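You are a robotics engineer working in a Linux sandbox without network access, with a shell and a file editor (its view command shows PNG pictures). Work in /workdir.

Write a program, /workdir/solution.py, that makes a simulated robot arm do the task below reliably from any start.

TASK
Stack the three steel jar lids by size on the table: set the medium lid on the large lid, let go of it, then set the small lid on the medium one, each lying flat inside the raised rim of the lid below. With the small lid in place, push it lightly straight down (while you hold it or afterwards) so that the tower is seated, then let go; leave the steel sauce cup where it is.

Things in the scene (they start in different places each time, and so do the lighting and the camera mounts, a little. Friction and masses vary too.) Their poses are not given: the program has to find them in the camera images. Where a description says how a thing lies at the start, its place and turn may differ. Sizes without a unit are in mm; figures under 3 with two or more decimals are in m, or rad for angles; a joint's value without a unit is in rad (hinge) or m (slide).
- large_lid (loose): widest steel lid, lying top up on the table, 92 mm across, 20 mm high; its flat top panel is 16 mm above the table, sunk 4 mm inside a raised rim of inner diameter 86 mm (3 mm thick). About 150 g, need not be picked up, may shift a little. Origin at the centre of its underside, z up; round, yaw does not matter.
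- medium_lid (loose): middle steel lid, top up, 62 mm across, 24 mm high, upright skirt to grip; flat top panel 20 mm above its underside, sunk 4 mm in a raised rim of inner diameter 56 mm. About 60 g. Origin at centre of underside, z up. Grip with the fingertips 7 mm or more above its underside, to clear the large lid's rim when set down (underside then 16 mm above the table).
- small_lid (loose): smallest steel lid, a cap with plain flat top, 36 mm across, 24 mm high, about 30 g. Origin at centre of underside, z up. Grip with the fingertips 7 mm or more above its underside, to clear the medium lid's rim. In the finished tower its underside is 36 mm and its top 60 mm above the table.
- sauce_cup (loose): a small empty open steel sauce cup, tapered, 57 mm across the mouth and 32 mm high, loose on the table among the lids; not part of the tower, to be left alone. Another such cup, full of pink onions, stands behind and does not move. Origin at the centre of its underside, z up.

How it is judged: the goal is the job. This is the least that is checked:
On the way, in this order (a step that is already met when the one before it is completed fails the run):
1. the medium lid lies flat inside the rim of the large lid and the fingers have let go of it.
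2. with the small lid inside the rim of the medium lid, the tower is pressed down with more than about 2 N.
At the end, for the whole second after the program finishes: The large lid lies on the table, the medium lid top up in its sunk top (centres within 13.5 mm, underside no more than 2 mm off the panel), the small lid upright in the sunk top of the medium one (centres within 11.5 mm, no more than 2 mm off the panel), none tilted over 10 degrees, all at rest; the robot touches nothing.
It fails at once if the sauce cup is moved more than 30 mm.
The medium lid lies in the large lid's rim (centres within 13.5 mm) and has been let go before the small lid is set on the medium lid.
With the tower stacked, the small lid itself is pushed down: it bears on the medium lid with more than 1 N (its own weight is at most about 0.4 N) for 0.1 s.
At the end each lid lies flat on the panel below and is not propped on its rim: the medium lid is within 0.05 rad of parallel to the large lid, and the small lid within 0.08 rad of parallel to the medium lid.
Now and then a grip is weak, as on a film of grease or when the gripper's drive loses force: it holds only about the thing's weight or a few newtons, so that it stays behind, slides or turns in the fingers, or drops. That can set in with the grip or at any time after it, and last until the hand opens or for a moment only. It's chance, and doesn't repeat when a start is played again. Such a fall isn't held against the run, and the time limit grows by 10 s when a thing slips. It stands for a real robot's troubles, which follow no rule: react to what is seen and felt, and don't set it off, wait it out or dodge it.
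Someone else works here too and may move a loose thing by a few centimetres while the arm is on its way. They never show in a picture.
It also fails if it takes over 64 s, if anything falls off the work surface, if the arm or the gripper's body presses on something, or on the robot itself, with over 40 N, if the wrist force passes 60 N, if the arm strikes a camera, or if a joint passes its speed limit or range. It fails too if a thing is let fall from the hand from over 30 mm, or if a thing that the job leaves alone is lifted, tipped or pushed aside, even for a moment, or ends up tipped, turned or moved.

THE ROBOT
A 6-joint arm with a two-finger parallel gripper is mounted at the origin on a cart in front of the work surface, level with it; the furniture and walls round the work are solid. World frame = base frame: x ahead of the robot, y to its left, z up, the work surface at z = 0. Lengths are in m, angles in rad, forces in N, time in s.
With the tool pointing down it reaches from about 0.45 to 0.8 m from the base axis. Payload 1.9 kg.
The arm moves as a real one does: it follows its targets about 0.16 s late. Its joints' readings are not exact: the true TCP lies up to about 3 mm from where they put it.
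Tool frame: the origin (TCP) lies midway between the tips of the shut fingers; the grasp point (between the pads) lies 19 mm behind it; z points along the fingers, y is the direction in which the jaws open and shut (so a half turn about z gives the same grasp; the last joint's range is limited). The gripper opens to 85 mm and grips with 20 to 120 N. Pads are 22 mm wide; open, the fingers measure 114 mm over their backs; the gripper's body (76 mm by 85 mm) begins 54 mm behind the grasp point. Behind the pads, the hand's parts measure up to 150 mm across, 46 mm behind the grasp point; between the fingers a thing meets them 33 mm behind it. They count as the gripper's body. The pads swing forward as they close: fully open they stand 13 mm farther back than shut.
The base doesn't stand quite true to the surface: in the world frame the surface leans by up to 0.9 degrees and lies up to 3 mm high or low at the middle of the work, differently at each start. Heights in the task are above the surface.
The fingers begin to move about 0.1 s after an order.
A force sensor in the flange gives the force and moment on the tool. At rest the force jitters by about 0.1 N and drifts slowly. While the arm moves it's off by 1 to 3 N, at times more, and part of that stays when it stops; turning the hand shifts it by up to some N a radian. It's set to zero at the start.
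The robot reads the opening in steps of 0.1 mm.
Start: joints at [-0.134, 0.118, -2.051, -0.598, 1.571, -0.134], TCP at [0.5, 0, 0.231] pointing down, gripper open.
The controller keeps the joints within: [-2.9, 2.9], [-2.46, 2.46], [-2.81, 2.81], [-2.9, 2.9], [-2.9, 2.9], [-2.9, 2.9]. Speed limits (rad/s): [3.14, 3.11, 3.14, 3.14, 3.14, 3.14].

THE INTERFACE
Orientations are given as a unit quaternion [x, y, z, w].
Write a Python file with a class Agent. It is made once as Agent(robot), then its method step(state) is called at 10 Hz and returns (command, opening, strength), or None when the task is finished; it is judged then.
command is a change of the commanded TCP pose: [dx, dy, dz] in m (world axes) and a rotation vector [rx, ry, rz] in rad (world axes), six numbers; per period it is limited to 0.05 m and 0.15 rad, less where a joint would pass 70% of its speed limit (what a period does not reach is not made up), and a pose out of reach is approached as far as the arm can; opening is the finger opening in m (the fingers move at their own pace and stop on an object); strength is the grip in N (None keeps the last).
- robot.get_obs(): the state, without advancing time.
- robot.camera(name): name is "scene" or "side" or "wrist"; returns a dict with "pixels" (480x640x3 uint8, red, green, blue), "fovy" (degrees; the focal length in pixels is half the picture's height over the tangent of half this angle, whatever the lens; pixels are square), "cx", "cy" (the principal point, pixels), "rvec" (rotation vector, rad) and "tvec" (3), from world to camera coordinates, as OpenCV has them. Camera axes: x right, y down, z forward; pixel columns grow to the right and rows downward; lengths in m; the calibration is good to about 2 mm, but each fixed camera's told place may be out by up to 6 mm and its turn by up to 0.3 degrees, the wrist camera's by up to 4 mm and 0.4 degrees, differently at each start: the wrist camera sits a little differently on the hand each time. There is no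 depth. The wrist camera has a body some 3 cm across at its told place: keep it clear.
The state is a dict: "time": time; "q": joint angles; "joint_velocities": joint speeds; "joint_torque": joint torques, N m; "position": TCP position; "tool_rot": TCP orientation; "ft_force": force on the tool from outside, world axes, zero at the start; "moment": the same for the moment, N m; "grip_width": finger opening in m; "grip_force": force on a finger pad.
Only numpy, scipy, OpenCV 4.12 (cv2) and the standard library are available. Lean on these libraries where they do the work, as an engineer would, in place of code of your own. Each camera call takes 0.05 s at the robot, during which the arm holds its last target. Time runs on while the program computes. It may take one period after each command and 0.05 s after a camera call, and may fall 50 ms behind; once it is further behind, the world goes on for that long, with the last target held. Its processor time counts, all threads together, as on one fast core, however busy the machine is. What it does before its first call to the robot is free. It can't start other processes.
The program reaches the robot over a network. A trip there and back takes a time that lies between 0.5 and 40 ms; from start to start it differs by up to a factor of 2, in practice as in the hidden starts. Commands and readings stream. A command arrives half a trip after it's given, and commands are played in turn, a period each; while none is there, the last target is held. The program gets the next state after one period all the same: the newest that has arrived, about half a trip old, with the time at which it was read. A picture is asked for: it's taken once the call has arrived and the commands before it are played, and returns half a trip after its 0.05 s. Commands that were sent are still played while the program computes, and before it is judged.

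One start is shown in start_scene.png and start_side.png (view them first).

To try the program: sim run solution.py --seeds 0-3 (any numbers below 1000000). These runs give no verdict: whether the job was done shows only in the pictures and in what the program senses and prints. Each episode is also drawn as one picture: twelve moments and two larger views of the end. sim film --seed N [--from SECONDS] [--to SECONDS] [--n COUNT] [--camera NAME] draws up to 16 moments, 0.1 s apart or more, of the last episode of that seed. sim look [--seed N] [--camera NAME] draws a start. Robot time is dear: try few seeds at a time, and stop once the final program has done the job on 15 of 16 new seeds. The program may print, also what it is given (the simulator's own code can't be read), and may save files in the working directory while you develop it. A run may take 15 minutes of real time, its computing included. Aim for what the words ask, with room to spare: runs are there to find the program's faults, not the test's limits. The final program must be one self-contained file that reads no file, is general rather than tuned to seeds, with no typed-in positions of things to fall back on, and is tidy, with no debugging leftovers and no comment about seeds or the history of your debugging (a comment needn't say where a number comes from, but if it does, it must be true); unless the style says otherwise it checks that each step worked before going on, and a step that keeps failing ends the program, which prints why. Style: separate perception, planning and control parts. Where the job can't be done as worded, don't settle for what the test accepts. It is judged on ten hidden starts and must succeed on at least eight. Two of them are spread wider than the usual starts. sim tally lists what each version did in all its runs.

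```bash
cd /workdir; ls -la; sim --help; nproc; python3 -c "import cv2, scipy, numpy; print(cv2.__version__, scipy.__version__, numpy.__version__)"
```

View /workdir/start_scene.png

View /workdir/start_side.png

```text
total 780
drwxr-xr-x  3 agent agent   4096 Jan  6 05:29 .
drwxr-xr-x 23 root  root    4096 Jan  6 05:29 ..
drwxr-xr-x  2 agent agent   4096 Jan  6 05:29 pics
-rw-r--r--  1 agent agent 322624 Jan  1  1970 start_scene.png
-rw-r--r--  1 agent agent 459012 Jan  1  1970 start_side.png
usage: sim [-h] {run,look,film,tally} ...

positional arguments:
  {run,look,film,tally}

options:
  -h, --help            show this help message and exit
4
4.12.0 1.16.1 2.3.5
```

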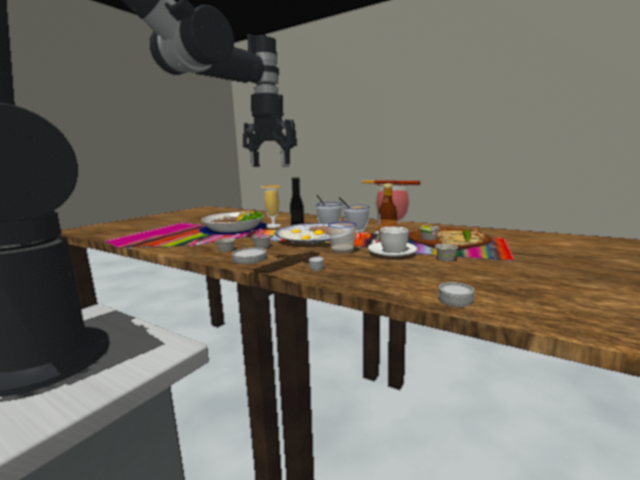

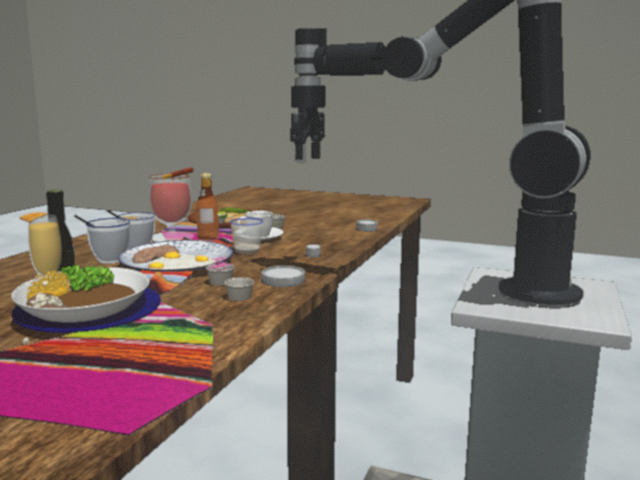

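```bash
cd /workdir; for c in run look film tally; do sim $c --help; done; sim look --seed 0 --camera wrist; ls pics
```

```text
usage: sim run [-h] [--seeds SEEDS] [--film] program

positional arguments:
  program

options:
  -h, --help     show this help message and exit
  --seeds SEEDS
  --film
usage: sim look [-h] [--seed SEED] [--camera CAMERA]

options:
  -h, --help       show this help message and exit
  --seed SEED
  --camera CAMERA
usage: sim film [-h] [--seed SEED] [--from START] [--to STOP] [--n N]
                [--camera CAMERA]

options:
  -h, --help       show this help message and exit
  --seed SEED
  --from START
  --to STOP
  --n N
  --camera CAMERA
usage: sim tally [-h] [program]

positional arguments:
  program

options:
  -h, --help  show this help message and exit
picture: /workdir/pics/look_1.png
look_1.png
```

View /workdir/pics/look_1.png

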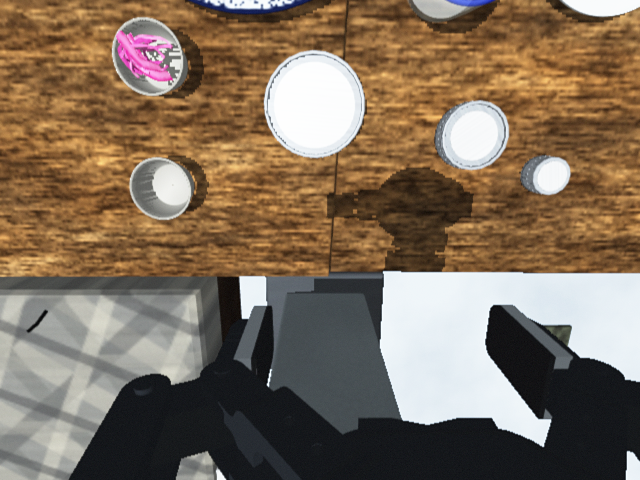

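```bash
cd /workdir; for s in 1 2 3 4 5 6 7 8 9 10 11 12; do sim look --seed $s --camera wrist; done; for s in 1 2 3 4 5 6 7 8 9 10 11 12; do sim look --seed $s --camera scene; done >/dev/null
python3 -c "
import cv2,numpy as np
for k,n in ((2,'w'),(14,'s')):
  im=[cv2.resize(cv2.imread(f'pics/look_{i}.png'),(480,360),interpolation=cv2.INTER_AREA) for i in range(k,k+12)]
  cv2.imwrite(f'm_{n}.png',np.vstack([np.hstack(im[i*4:i*4+4]) for i in range(3)]))
"
```

View /workdir/m_w.png

View /workdir/m_s.png

```text
picture: /workdir/pics/look_2.png
picture: /workdir/pics/look_3.png
picture: /workdir/pics/look_4.png
picture: /workdir/pics/look_5.png
picture: /workdir/pics/look_6.png
picture: /workdir/pics/look_7.png
picture: /workdir/pics/look_8.png
picture: /workdir/pics/look_9.png
picture: /workdir/pics/look_10.png
picture: /workdir/pics/look_11.png
picture: /workdir/pics/look_12.png
picture: /workdir/pics/look_13.png
```

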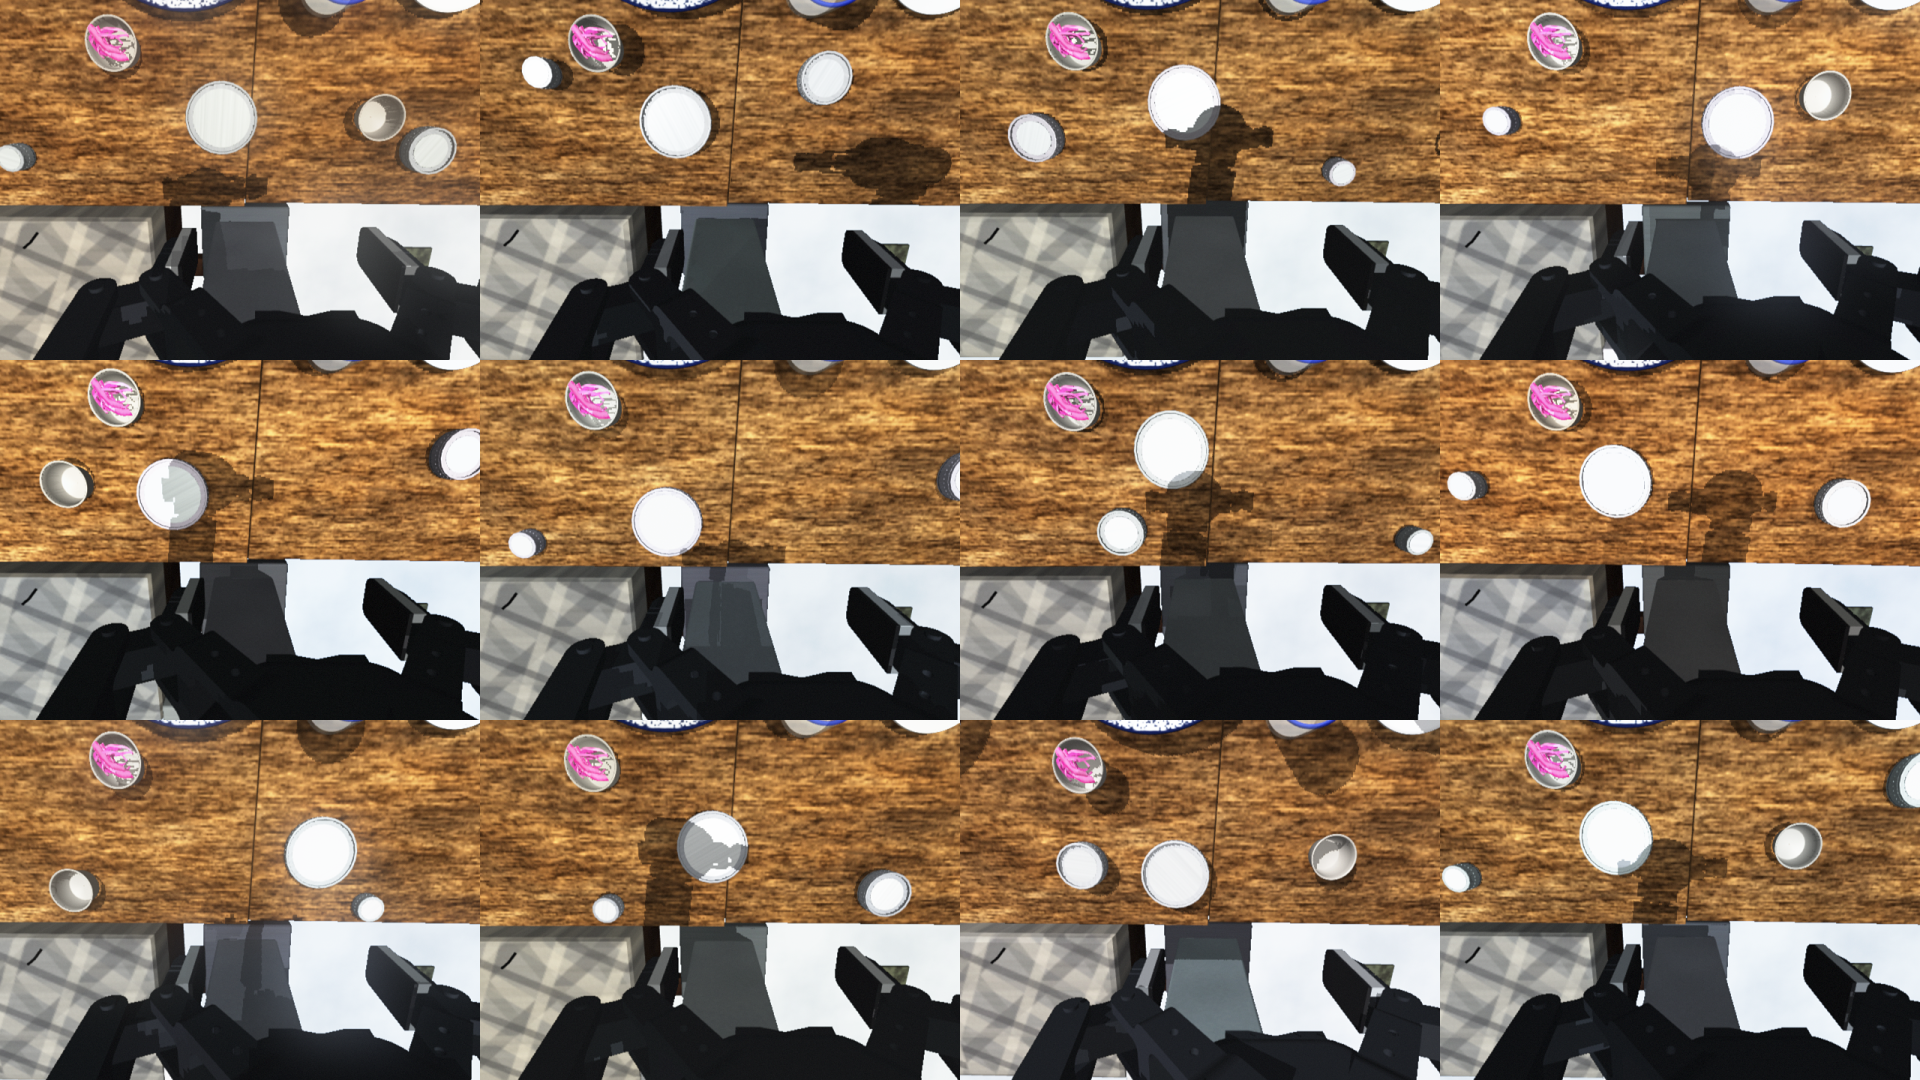

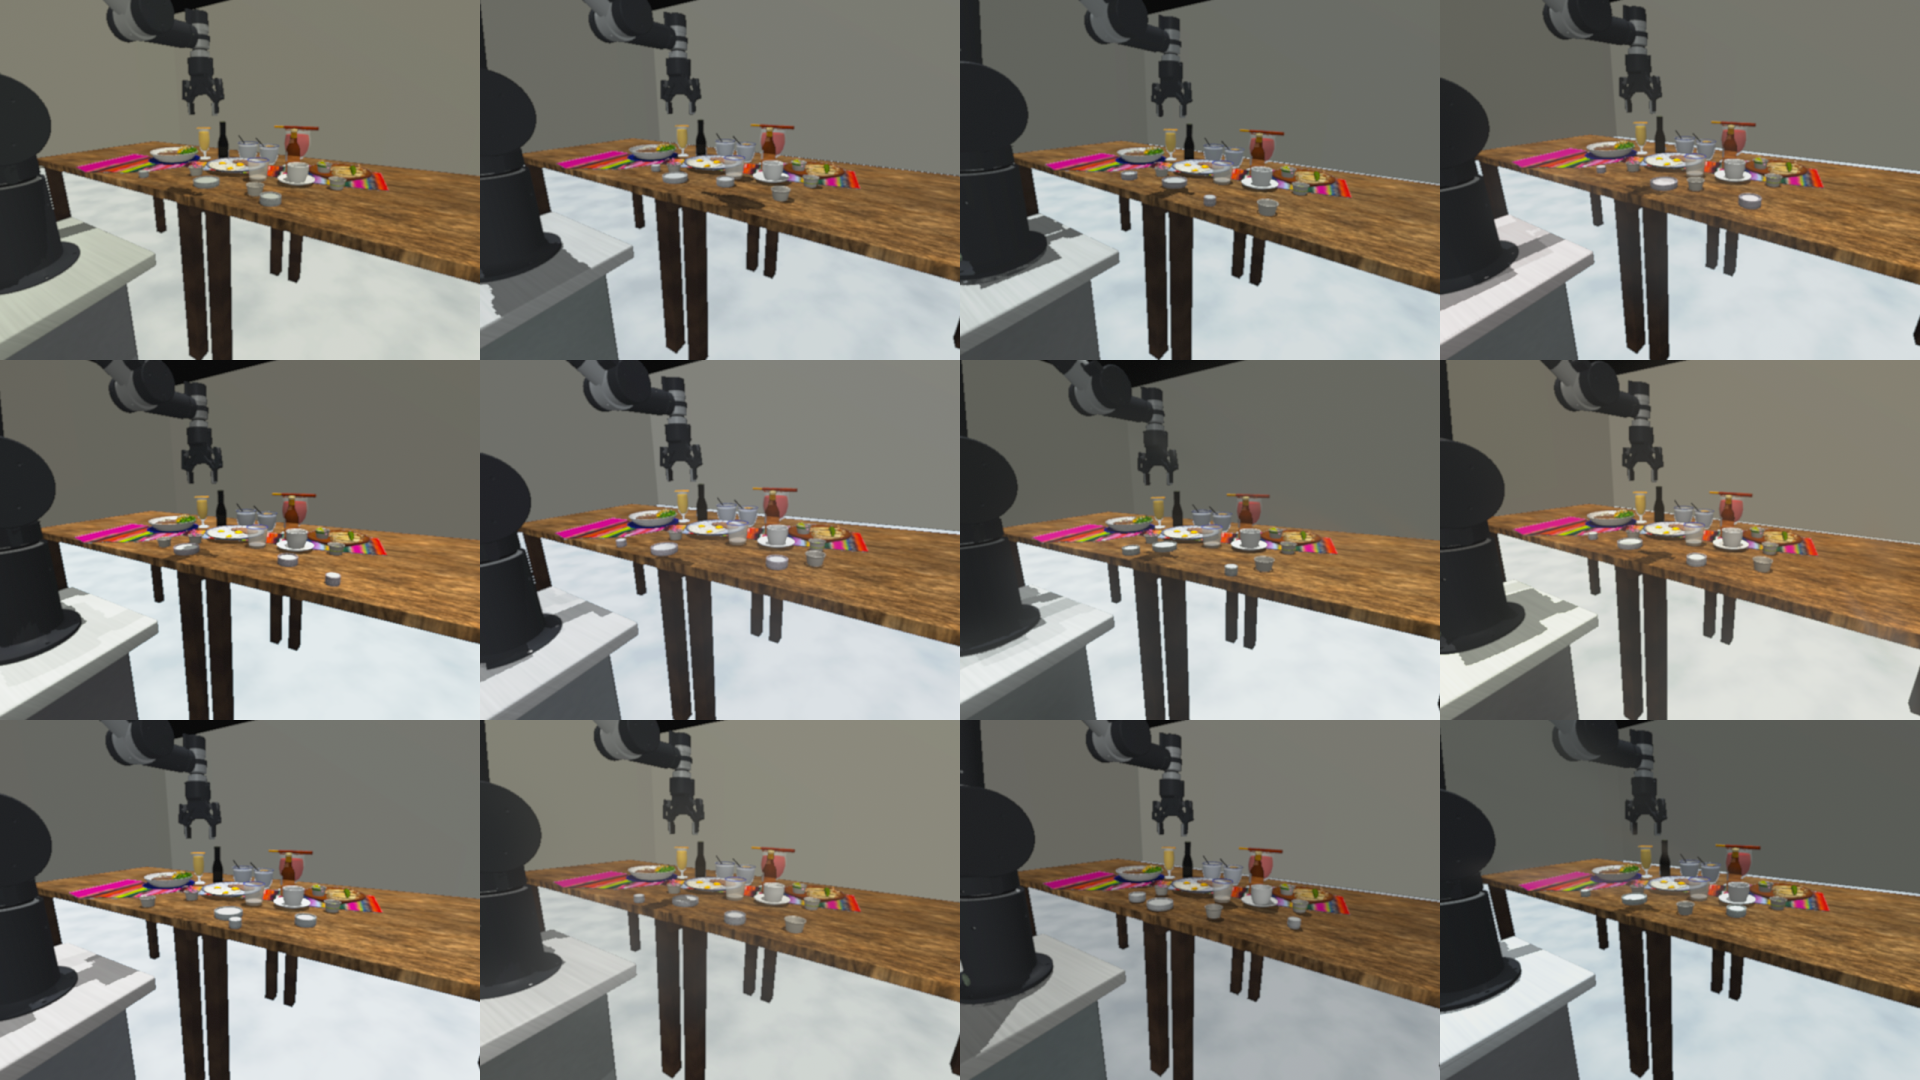

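```bash
cd /workdir; mkdir -p dev data; cat > dev/probe.py <<'E'
import numpy as np, pickle, cv2, time
from scipy.spatial.transform import Rotation as R
class Agent:
    def __init__(s, robot):
        s.r=robot; s.g=s.run(); s.s=None; s.log=[]; s.pics=[]; s.op=0.085
    def step(s,st):
        s.s=st; s.log.append(st)
        try: return next(s.g)
        except StopIteration:
            pickle.dump((s.log,s.pics),open('/workdir/data/probe_%d.pkl'%int(s.pics[0][2]['pixels'].sum()%100000),'wb')); return None
    def go(s,p,v=0.035):
        p=np.array(p)
        while np.linalg.norm(p-s.c)>1e-6:
            d=p-s.c; n=np.linalg.norm(d); d*=min(1,v/n); s.c=s.c+d
            yield list(d)+[0,0,0],s.op,40
        yield from s.wait(6)
    def wait(s,n):
        for i in range(n): yield [0]*6,s.op,40
    def pic(s,n='wrist'):
        s.pics.append((n,s.s,s.r.camera(n)))
    def run(s):
        s.c=np.array(s.s['position']); print(s.s)
        for n in ('wrist','scene','side'):
            s.pic(n); c=s.pics[-1][2]
            Rm=R.from_rotvec(c['rvec']).as_matrix()
            print(n,{k:v for k,v in c.items() if k!='pixels'}, -Rm.T@c['tvec'],'\n',Rm.T.round(3))
        for p in [(0.5,0,0.33),(0.5,0.15,0.33),(0.5,-0.2,0.33),(0.5,-0.25,0.15),(0.5,0,0.15),(0.5,0,0.09)]:
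            yield from s.go(p); s.pic(); print(s.s['time'],p,s.s['position'],s.s['ft_force'])
        for o in (0.062,0.036,0.0):
            s.op=o; yield from s.wait(8); s.pic()
E
sim run dev/probe.py --seeds 5-6; ls data
```

```text
seed 5: ran (11.41 s)
  peaks (forces smoothed over 0.04 s; joint_speed as a share of its limit): {'wrist_N': 2.1, 'joint_speed': 0.36}
  printed:
    {'time': 0.0, 'q': array([-0.13397702,  0.11819091, -2.05138405, -0.59758898,  1.57081665,
           -0.13402733]), 'joint_velocities': array([ 1.61733571e-04,  6.30045676e-04, -4.34780697e-04, -8.32981729e-04,
            1.44651546e-04,  1.76248226e-05]), 'joint_torque': array([-2.28663211e-01, -1.85873275e+01,  1.51301837e+01, -4.39485112e+00,
           -4.95764402e-02,  1.44464295e-02]), 'position': array([4.99754690e-01, 6.96526089e-05, 2.30796519e-01]), 'tool_rot': array([ 9.99999823e-01,  2.51473266e-05, -5.88136062e-04, -8.95426959e-05]), 'ft_force': array([0., 0., 0.]), 'moment': array([-0.00924291, -0.00325084, -0.00078855]), 'grip_force': 0.0, 'grip_width': 0.085347}
    wrist {'fovy': 67.29293993804161, 'cx': 319.5488934915113, 'cy': 239.03247748462326, 'rvec': array([-2.0686941 ,  2.0683843 ,  0.29728284]), 'tvec': array([0.02292847, 0.44397232, 0.51865833])} [0.57197182 0.0228927  0.37278379] 
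     [[ 0.    -0.96  -0.281]
     [-1.    -0.     0.   ]
     [-0.     0.281 -0.96 ]]
    scene {'fovy': 69.31380244027137, 'cx': 323.97831838492186, 'cy': 242.8741594008598, 'rvec': array([ 1.63266409, -0.93454624,  0.69136742]), 'tvec': array([-0.37952983,  0.16539548,  0.46140904])} [-0.14370743 -0.54084239  0.2667106 ] 
     [[ 0.522 -0.226  0.822]
     [-0.852 -0.111  0.511]
     [-0.024 -0.968 -0.251]]
    side {'fovy': 43.693361916034156, 'cx': 312.37068955662176, 'cy': 236.60828072512464, 'rvec': array([ 0.40228448, -2.27691592,  1.74423319]), 'tvec': array([0.45791438, 0.09130264, 1.18390515])} [0.01197312 1.20718395 0.40276134] 
     [[-0.932 -0.069  0.356]
     [-0.361  0.247 -0.899]
     [-0.026 -0.966 -0.256]]
    1.0667 (0.5, 0, 0.33) [5.00122643e-01 1.29827282e-05 3.29322143e-01] [-0.26077449 -0.12426297 -0.23400761]
    2.225 (0.5, 0.15, 0.33) [0.50034323 0.14927313 0.33077763] [ 0.2747483  -0.46719188 -0.01120802]
    3.8833 (0.5, -0.2, 0.33) [ 0.50047131 -0.19891606  0.33070939] [ 0.07772002 -0.01573279  0.01949479]
    5.15 (0.5, -0.25, 0.15) [ 0.50061079 -0.2500535   0.15141946] [0.25747106 0.47207162 0.66542283]
    6.6083 (0.5, 0, 0.15) [ 0.50022277 -0.00073001  0.15035605] [ 0.23594695 -0.46456665 -0.45766428]
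    7.4667 (0.5, 0, 0.09) [ 5.00739799e-01 -1.97580740e-04  9.17741361e-02] [ 0.11356752 -0.35724822  0.16763518]
seed 6: ran (11.34 s)
  peaks (forces smoothed over 0.04 s; joint_speed as a share of its limit): {'wrist_N': 2.1, 'joint_speed': 0.36}
  printed:
    {'time': 0.0, 'q': array([-0.13401494,  0.11818284, -2.05138522, -0.59756581,  1.57077697,
           -0.13397717]), 'joint_velocities': array([-0.00016789,  0.00070977, -0.00024461, -0.00036319,  0.00022662,
            0.00015988]), 'joint_torque': array([-7.26576010e-02, -1.83446670e+01,  1.52370335e+01, -4.38888009e+00,
            2.64840716e-02,  1.38633004e-02]), 'position': array([4.99748181e-01, 4.26250248e-05, 2.30795039e-01]), 'tool_rot': array([ 9.99999818e-01, -1.88817160e-05, -5.98847731e-04, -7.09608757e-05]), 'ft_force': array([0., 0., 0.]), 'moment': array([ 0.00114322, -0.00618551,  0.00426513]), 'grip_force': 0.0, 'grip_width': 0.085347}
    wrist {'fovy': 67.29293993804161, 'cx': 319.5488934915113, 'cy': 239.03247748462326, 'rvec': array([-2.06868714,  2.0683925 ,  0.29727745]), 'tvec': array([0.02292126, 0.44397413, 0.51866105])} [0.57197342 0.02288283 0.37278745] 
     [[ 0.    -0.96  -0.281]
     [-1.    -0.     0.   ]
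     [-0.     0.281 -0.96 ]]
    scene {'fovy': 69.31380244027137, 'cx': 323.97831838492186, 'cy': 242.8741594008598, 'rvec': array([ 1.67755136, -0.95555698,  0.66567436]), 'tvec': array([-0.38011272,  0.18335398,  0.47047078])} [-0.12972074 -0.53794477  0.30534418] 
     [[ 0.527 -0.268  0.806]
     [-0.849 -0.136  0.51 ]
     [-0.028 -0.954 -0.3  ]]
    side {'fovy': 43.693361916034156, 'cx': 312.37068955662176, 'cy': 236.60828072512464, 'rvec': array([ 0.4593561 , -2.27714235,  1.75350144]), 'tvec': array([0.45007399, 0.11420441, 1.19272629])} [-0.00945892  1.21134248  0.41323745] 
     [[-0.924 -0.106  0.367]
     [-0.382  0.235 -0.894]
     [ 0.008 -0.966 -0.257]]
    1.0583 (0.5, 0, 0.33) [5.00108655e-01 1.02823243e-05 3.29366321e-01] [-0.21987281  0.07337839 -0.54841075]
    2.2167 (0.5, 0.15, 0.33) [0.50034265 0.14931428 0.33077233] [-0.0508172  -0.09284086  0.05672465]
    3.8667 (0.5, -0.2, 0.33) [ 0.5004624  -0.19893173  0.33071796] [-0.30654742  0.34813914 -0.5958123 ]
    5.1167 (0.5, -0.25, 0.15) [ 0.5006152  -0.2500347   0.15138258] [-0.25918163  0.14766688  0.3164118 ]
    6.575 (0.5, 0, 0.15) [ 0.50020898 -0.00066668  0.15032936] [-0.43748432 -0.20173294 -0.30367878]
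    7.425 (0.5, 0, 0.09) [ 5.00725473e-01 -1.50968690e-04  9.17224227e-02] [-0.09360567  0.37243935  0.5867616 ]
seed 5 drawn, picture: /workdir/pics/film_2_5.png
seed 6 drawn, picture: /workdir/pics/film_2_6.png
2 run
probe_36712.pkl
probe_74719.pkl
```

```bash
cd /workdir; python3 -c "
import pickle,cv2,numpy as np,glob
for k,f in enumerate(sorted(glob.glob('data/probe*'))):
  log,p=pickle.load(open(f,'rb'))
  im=[x[2]['pixels'][...,::-1] for x in p if x[0]=='wrist'][1:]
  cv2.imwrite(f'm{k}.png',np.vstack([np.hstack(im[i*3:i*3+3]) for i in range(3)]))
np.set_printoptions(precision=4,suppress=True)
for s in log: print(round(s['time'],3),s['position'],s['ft_force'].round(2),s['grip_width'],s['grip_force'])
"
```

View /workdir/m0.png

View /workdir/m1.png

```text
0.0 [0.4998 0.0001 0.2308] [0. 0. 0.] 0.085347 0.0
0.267 [0.4989 0.0002 0.2313] [-0.36 -0.36 -1.14] 0.085347 0.0
0.367 [0.498  0.0003 0.2459] [-0.17  0.09 -1.08] 0.08502 0.0
0.467 [ 0.5003 -0.      0.2766] [-0.7   0.19 -0.64] 0.08502 0.0
0.567 [ 0.502  -0.0002  0.3072] [ 0.34 -0.46  0.81] 0.08502 0.0
0.667 [ 0.5021 -0.0003  0.3232] [ 0.21 -0.17  0.84] 0.08502 0.0
0.767 [ 0.5007 -0.0001  0.3265] [ 0.11 -0.05 -0.57] 0.08502 0.0
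0.867 [0.5    0.     0.3273] [ 0.53 -0.27 -0.71] 0.08502 0.0
0.967 [0.5    0.     0.3284] [-0.16 -0.1  -0.04] 0.08502 0.0
1.067 [0.5001 0.     0.3293] [-0.26 -0.12 -0.23] 0.08502 0.0
1.225 [0.5002 0.0019 0.33  ] [-0.8  -2.4   0.13] 0.08502 0.0
1.325 [0.5005 0.0193 0.3313] [-0.2  -0.54 -0.46] 0.08502 0.0
1.425 [0.5009 0.0483 0.3331] [ 0.38 -2.02  0.28] 0.08502 0.0
1.525 [0.5013 0.0814 0.3335] [ 0.17 -1.16 -0.62] 0.08502 0.0
1.625 [0.5013 0.1139 0.3334] [ 0.59  1.41 -0.2 ] 0.08502 0.0
1.725 [0.5008 0.1353 0.333 ] [0.23 0.41 0.24] 0.08502 0.0
1.825 [0.5004 0.1445 0.3325] [ 0.42 -0.08 -0.48] 0.08502 0.0
1.925 [0.5003 0.1474 0.3317] [ 0.13 -0.05  0.19] 0.08502 0.0
2.025 [0.5003 0.1484 0.3313] [ 0.16 -0.41  0.3 ] 0.08502 0.0
2.125 [0.5003 0.1489 0.3309] [ 0.14 -0.5   0.13] 0.08502 0.0
2.225 [0.5003 0.1493 0.3308] [ 0.27 -0.47 -0.01] 0.08502 0.0
2.383 [0.5006 0.1484 0.3307] [-0.3   1.32  0.17] 0.08502 0.0
2.483 [0.5018 0.1318 0.3304] [ 0.38  0.37 -0.18] 0.08502 0.0
2.583 [0.502  0.1028 0.3301] [1.11 0.57 1.03] 0.08502 0.0
2.683 [0.5024 0.0695 0.3304] [0.75 0.62 1.25] 0.08502 0.0
2.783 [0.5027 0.035  0.3305] [1.09 0.5  0.8 ] 0.08502 0.0
2.883 [0.5029 0.0002 0.3305] [ 0.47 -0.18 -0.35] 0.08502 0.0
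2.983 [ 0.5018 -0.0346  0.3304] [ 1.2  -0.91  1.01] 0.08502 0.0
3.083 [ 0.5012 -0.0692  0.3303] [-0.39  0.39 -0.31] 0.08502 0.0
3.183 [ 0.5016 -0.1042  0.3306] [ 0.73 -0.66  1.14] 0.08502 0.0
3.283 [ 0.5021 -0.1392  0.3309] [-0.43  0.14  1.81] 0.08502 0.0
3.383 [ 0.5021 -0.1716  0.3308] [ 0.15 -1.33  1.09] 0.08502 0.0
3.483 [ 0.5015 -0.189   0.3301] [-0.98 -1.08  0.01] 0.08502 0.0
3.583 [ 0.5008 -0.1951  0.3302] [ 0.03 -0.34 -0.15] 0.08502 0.0
3.683 [ 0.5006 -0.1973  0.3307] [ 0.25  0.25 -0.03] 0.08502 0.0
3.783 [ 0.5006 -0.1983  0.3308] [ 0.04 -0.14 -0.29] 0.08502 0.0
3.883 [ 0.5005 -0.1989  0.3307] [ 0.08 -0.02  0.02] 0.08502 0.0
4.05 [ 0.5008 -0.2005  0.3295] [0.48 0.45 2.  ] 0.08502 0.0
4.15 [ 0.503  -0.2067  0.3153] [-0.43  0.11  1.85] 0.08502 0.0
4.25 [ 0.5029 -0.2144  0.2854] [1.06 1.02 1.4 ] 0.08502 0.0
4.35 [ 0.5029 -0.2234  0.2523] [1.16 0.59 1.54] 0.08502 0.0
4.45 [ 0.5031 -0.2328  0.2189] [0.77 1.55 1.39] 0.08502 0.0
4.55 [ 0.5025 -0.2414  0.1861] [-0.98 -1.11 -0.52] 0.08502 0.0
4.65 [ 0.5008 -0.2464  0.1628] [ 0.87  0.4  -1.8 ] 0.08502 0.0
4.75 [ 0.5004 -0.2488  0.1539] [-0.    0.45 -0.36] 0.08502 0.0
4.85 [ 0.501  -0.25    0.1527] [-0.17  0.21  0.  ] 0.08502 0.0
4.95 [ 0.5011 -0.2502  0.1526] [-0.15  0.4   0.25] 0.08502 0.0
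5.05 [ 0.5009 -0.2501  0.152 ] [-0.1   0.31  0.13] 0.08502 0.0
5.15 [ 0.5006 -0.2501  0.1514] [0.26 0.47 0.67] 0.08502 0.0
5.308 [ 0.4999 -0.2488  0.1501] [ 0.94 -2.57  0.02] 0.08502 0.0
5.408 [ 0.4989 -0.2315  0.1476] [ 0.79 -1.08 -0.84] 0.08502 0.0
5.508 [ 0.4991 -0.2021  0.1475] [-0.47 -0.65  0.24] 0.08502 0.0
5.608 [ 0.4997 -0.1688  0.148 ] [ 0.83 -0.31 -1.18] 0.08502 0.0
5.708 [ 0.5001 -0.1344  0.1482] [ 0.22 -0.45  1.08] 0.08502 0.0
5.808 [ 0.5003 -0.0996  0.1482] [ 0.19 -1.03  1.77] 0.08502 0.0
5.908 [ 0.5004 -0.0647  0.1482] [-0.78 -0.4   1.13] 0.08502 0.0
6.008 [ 0.5004 -0.0322  0.1482] [ 0.25  0.16 -0.3 ] 0.08502 0.0
6.108 [ 0.4999 -0.013   0.1483] [ 0.17  0.91 -0.73] 0.08502 0.0
6.208 [ 0.4998 -0.0054  0.1487] [ 0.06 -0.19 -0.23] 0.08502 0.0
6.308 [ 0.5    -0.0028  0.1495] [ 0.03 -0.31 -0.46] 0.08502 0.0
6.408 [ 0.5001 -0.0018  0.1499] [ 0.26 -0.45 -0.17] 0.08502 0.0
6.508 [ 0.5002 -0.0012  0.1502] [ 0.44 -0.5  -0.33] 0.08502 0.0
6.608 [ 0.5002 -0.0007  0.1504] [ 0.24 -0.46 -0.46] 0.08502 0.0
6.767 [ 0.5016 -0.0004  0.1504] [-0.83 -0.78  1.46] 0.08502 0.0
6.867 [ 0.5041 -0.0006  0.1365] [0.48 1.1  0.31] 0.08502 0.0
6.967 [ 0.502  -0.0004  0.1112] [ 0.28 -0.03 -2.11] 0.08502 0.0
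7.067 [ 0.4998 -0.      0.0966] [-0.21 -0.3  -0.86] 0.08502 0.0
7.167 [ 0.5005 -0.0002  0.0938] [-0.42 -0.1   0.32] 0.08502 0.0
7.267 [ 0.5012 -0.0002  0.0934] [ 0.32 -0.6   0.38] 0.08502 0.0
7.367 [ 0.501  -0.0002  0.0926] [ 0.2  -0.26  0.16] 0.08502 0.0
7.467 [ 0.5007 -0.0002  0.0918] [ 0.11 -0.36  0.17] 0.08502 0.0
7.633 [ 0.5005 -0.0001  0.091 ] [ 0.14 -0.13  0.23] 0.08502 0.0
7.733 [ 0.5004 -0.0001  0.0908] [0.18 0.03 0.04] 0.07390200000000001 0.0
7.833 [ 0.5003 -0.0001  0.0906] [ 0.02 -0.12  0.17] 0.062239 0.0
7.933 [ 0.5003 -0.0001  0.0906] [ 0.12 -0.17 -0.04] 0.06202100000000001 0.0
8.033 [ 0.5002 -0.0001  0.0905] [-0.02 -0.14  0.1 ] 0.06202100000000001 0.0
8.133 [ 0.5002 -0.0001  0.0905] [-0.02  0.05  0.17] 0.06202100000000001 0.0
8.233 [ 0.5003 -0.0001  0.0905] [ 0.05 -0.19  0.05] 0.06202100000000001 0.0
8.333 [ 0.5002 -0.0001  0.0905] [ 0.03 -0.03  0.33] 0.06202100000000001 0.0
8.492 [ 0.5002 -0.0001  0.0905] [ 0.13 -0.17  0.03] 0.06202100000000001 0.0
8.592 [ 0.5002 -0.0001  0.0905] [0.02 0.04 0.25] 0.050031000000000006 0.0
8.692 [0.5003 0.0001 0.0905] [ 0.23 -0.32  0.  ] 0.036515 0.0
8.792 [0.5002 0.0002 0.0905] [ 0.08 -0.3   0.27] 0.03597 0.0
8.892 [0.5002 0.0002 0.0905] [ 0.11 -0.32  0.34] 0.03597 0.0
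8.992 [0.5003 0.0002 0.0905] [ 0.03 -0.35  0.38] 0.03597 0.0
9.092 [0.5002 0.0002 0.0905] [-0.02 -0.13  0.18] 0.03597 0.0
9.192 [0.5002 0.0002 0.0905] [ 0.15 -0.22  0.4 ] 0.03597 0.0
9.35 [0.5002 0.0002 0.0905] [ 0.16 -0.23  0.44] 0.03597 0.0
9.45 [0.5003 0.0002 0.0905] [-0.11 -0.34  0.07] 0.02398 0.0
9.55 [0.5003 0.0002 0.0905] [-0.11 -0.06  0.24] 0.008938 0.0
9.65 [0.5003 0.0002 0.0905] [ 0.19 -0.34  0.48] 0.0 0.0
9.75 [0.5002 0.0002 0.0905] [-0.15 -0.34  0.18] 0.0 0.0
9.85 [0.5002 0.0002 0.0905] [ 0.11 -0.23  0.46] 0.0 0.0
9.95 [0.5002 0.0002 0.0905] [ 0.28 -0.32  0.39] 0.0 0.0
10.05 [0.5002 0.0002 0.0905] [ 0.16 -0.16  0.32] 0.0 0.0
```

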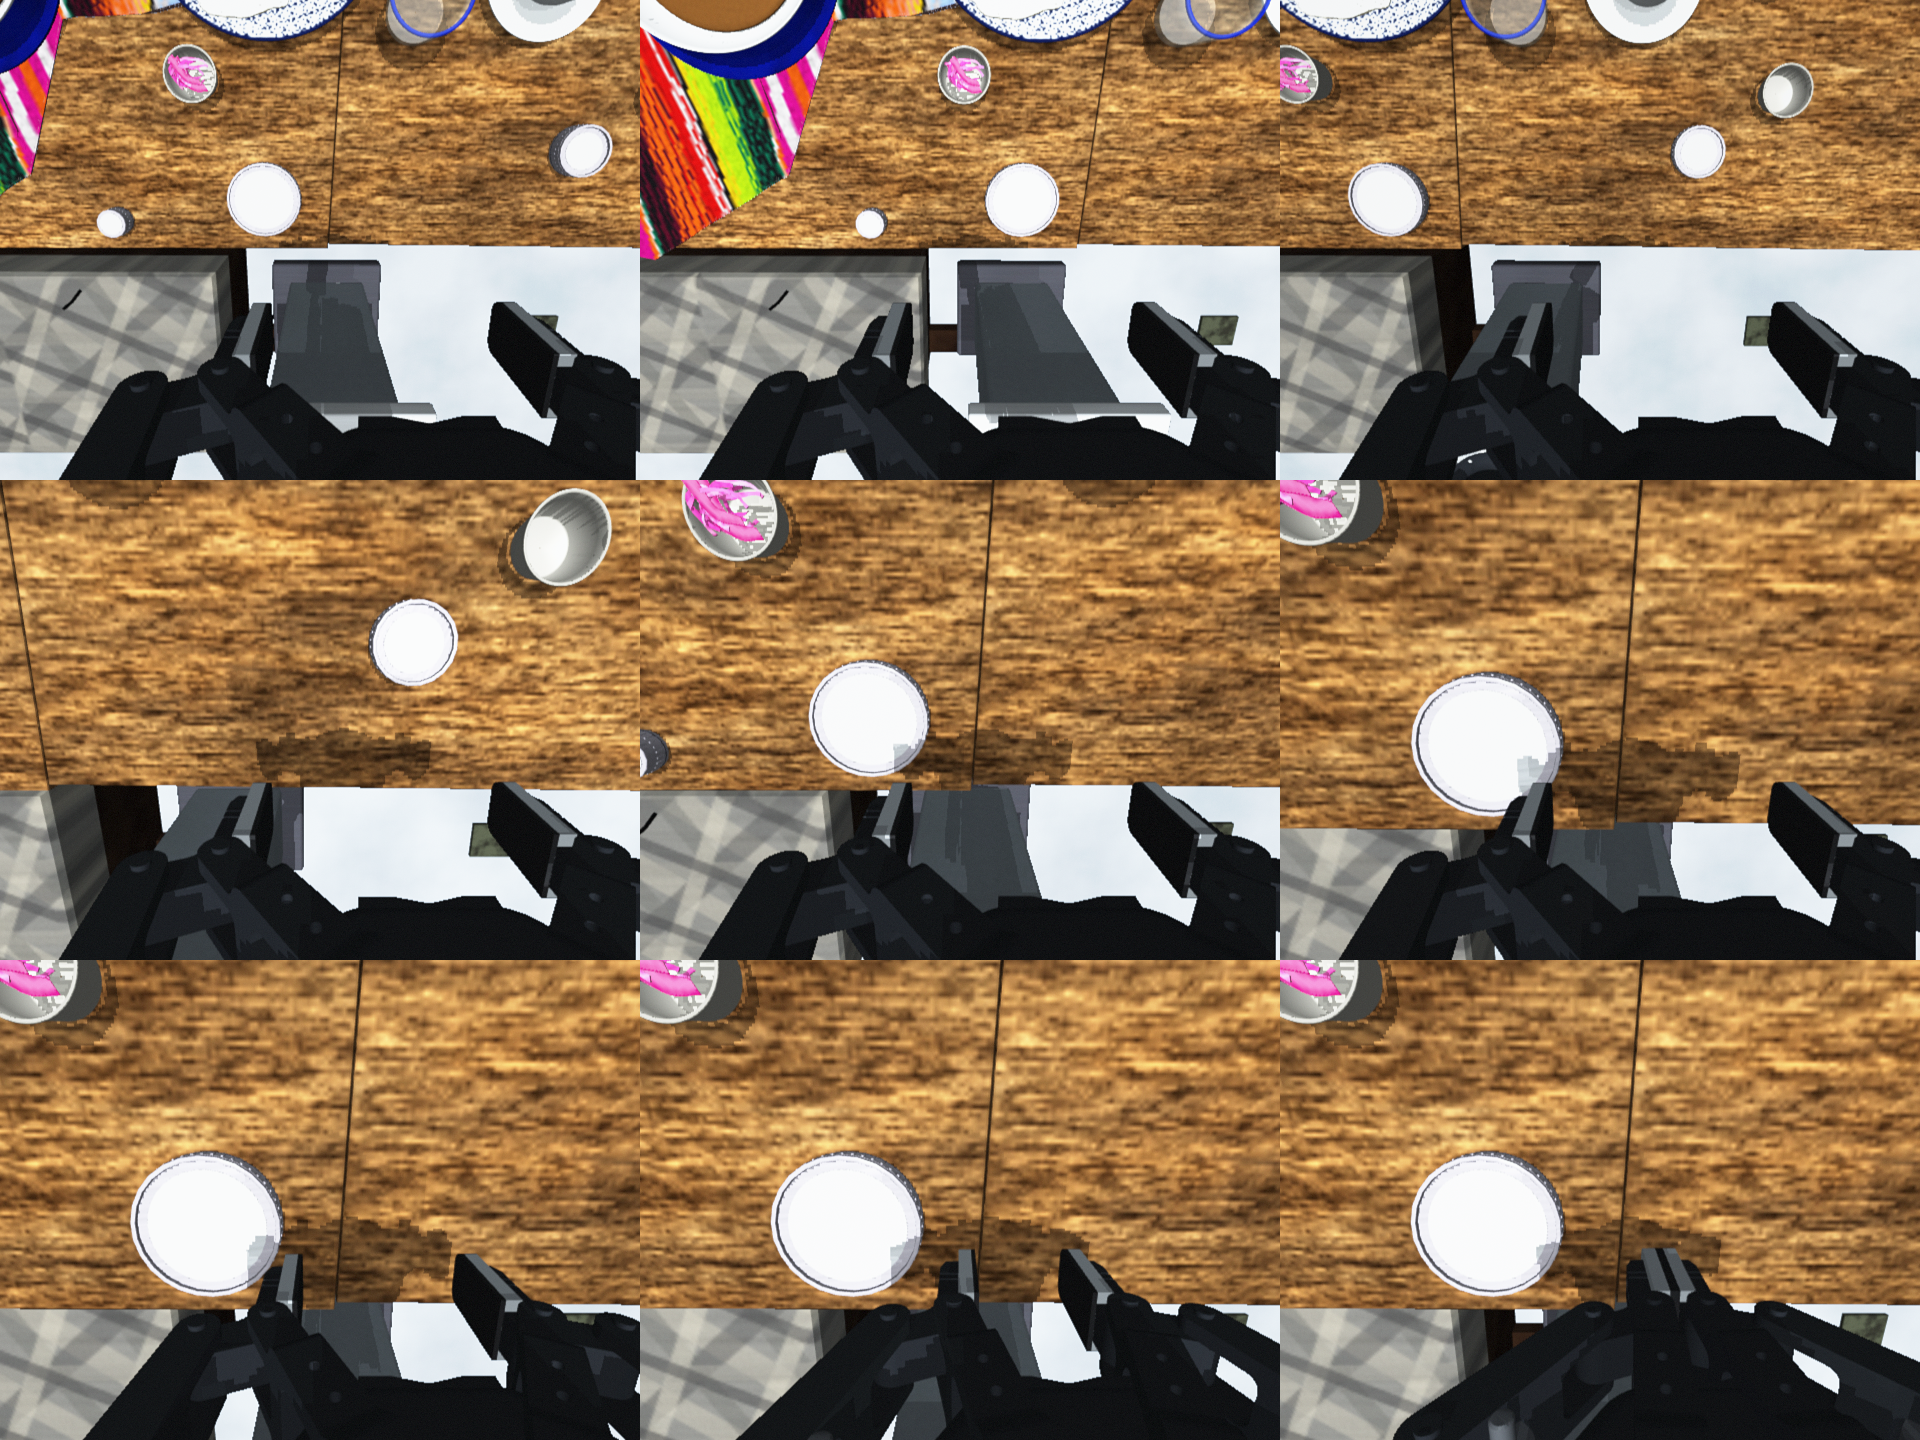

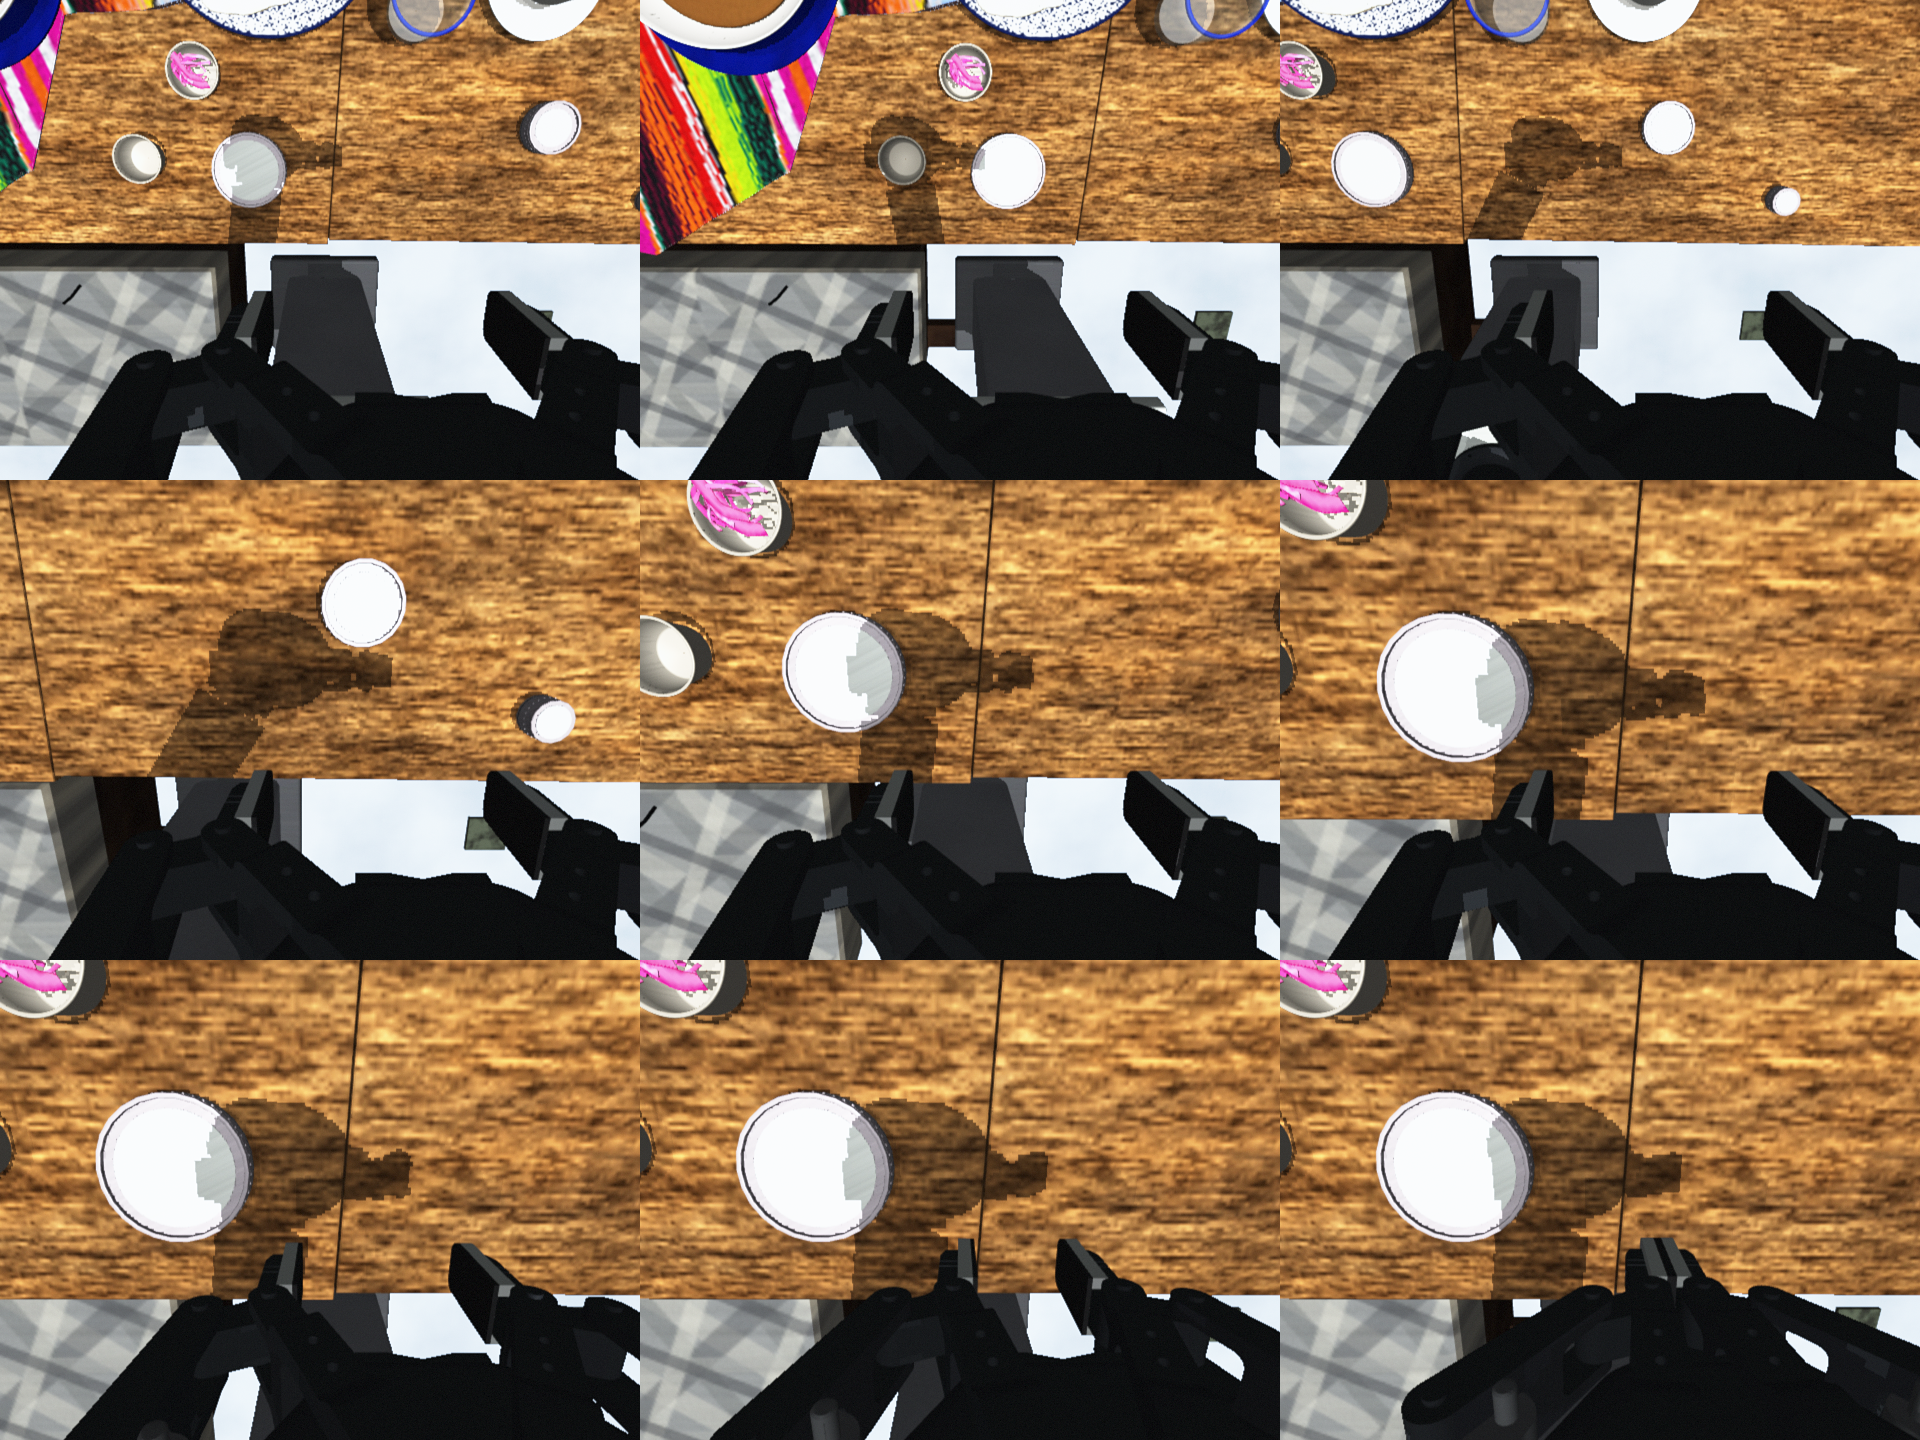

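```bash
cd /workdir; python3 -c "
import pickle,cv2,numpy as np,glob
fs=sorted(glob.glob('data/probe*'))
P=[[x[2]['pixels'][...,::-1] for x in pickle.load(open(f,'rb'))[1] if x[0]=='wrist'] for f in fs]
def c(im,x,y,r): return cv2.resize(im[max(0,y-r):y+r,x-r:x+r],(400,400),interpolation=cv2.INTER_CUBIC)
L=lambda i:cv2.imread(f'pics/look_{i}.png')
a=[c(P[0][4],413,162,60),c(P[0][4],560,60,60),c(P[0][6],208,262,90),c(P[1][4],548,240,45),c(P[1][2],262,160,35),c(L(2),545,178,70),c(L(11),310,170,60),c(L(10),480,250,50)]
im=np.vstack([np.hstack(a[:4]),np.hstack(a[4:])])
cv2.imwrite('m0.png',np.vstack([im,cv2.cvtColor(im.min(2),cv2.COLOR_GRAY2BGR)]))
"
```

View /workdir/m0.png

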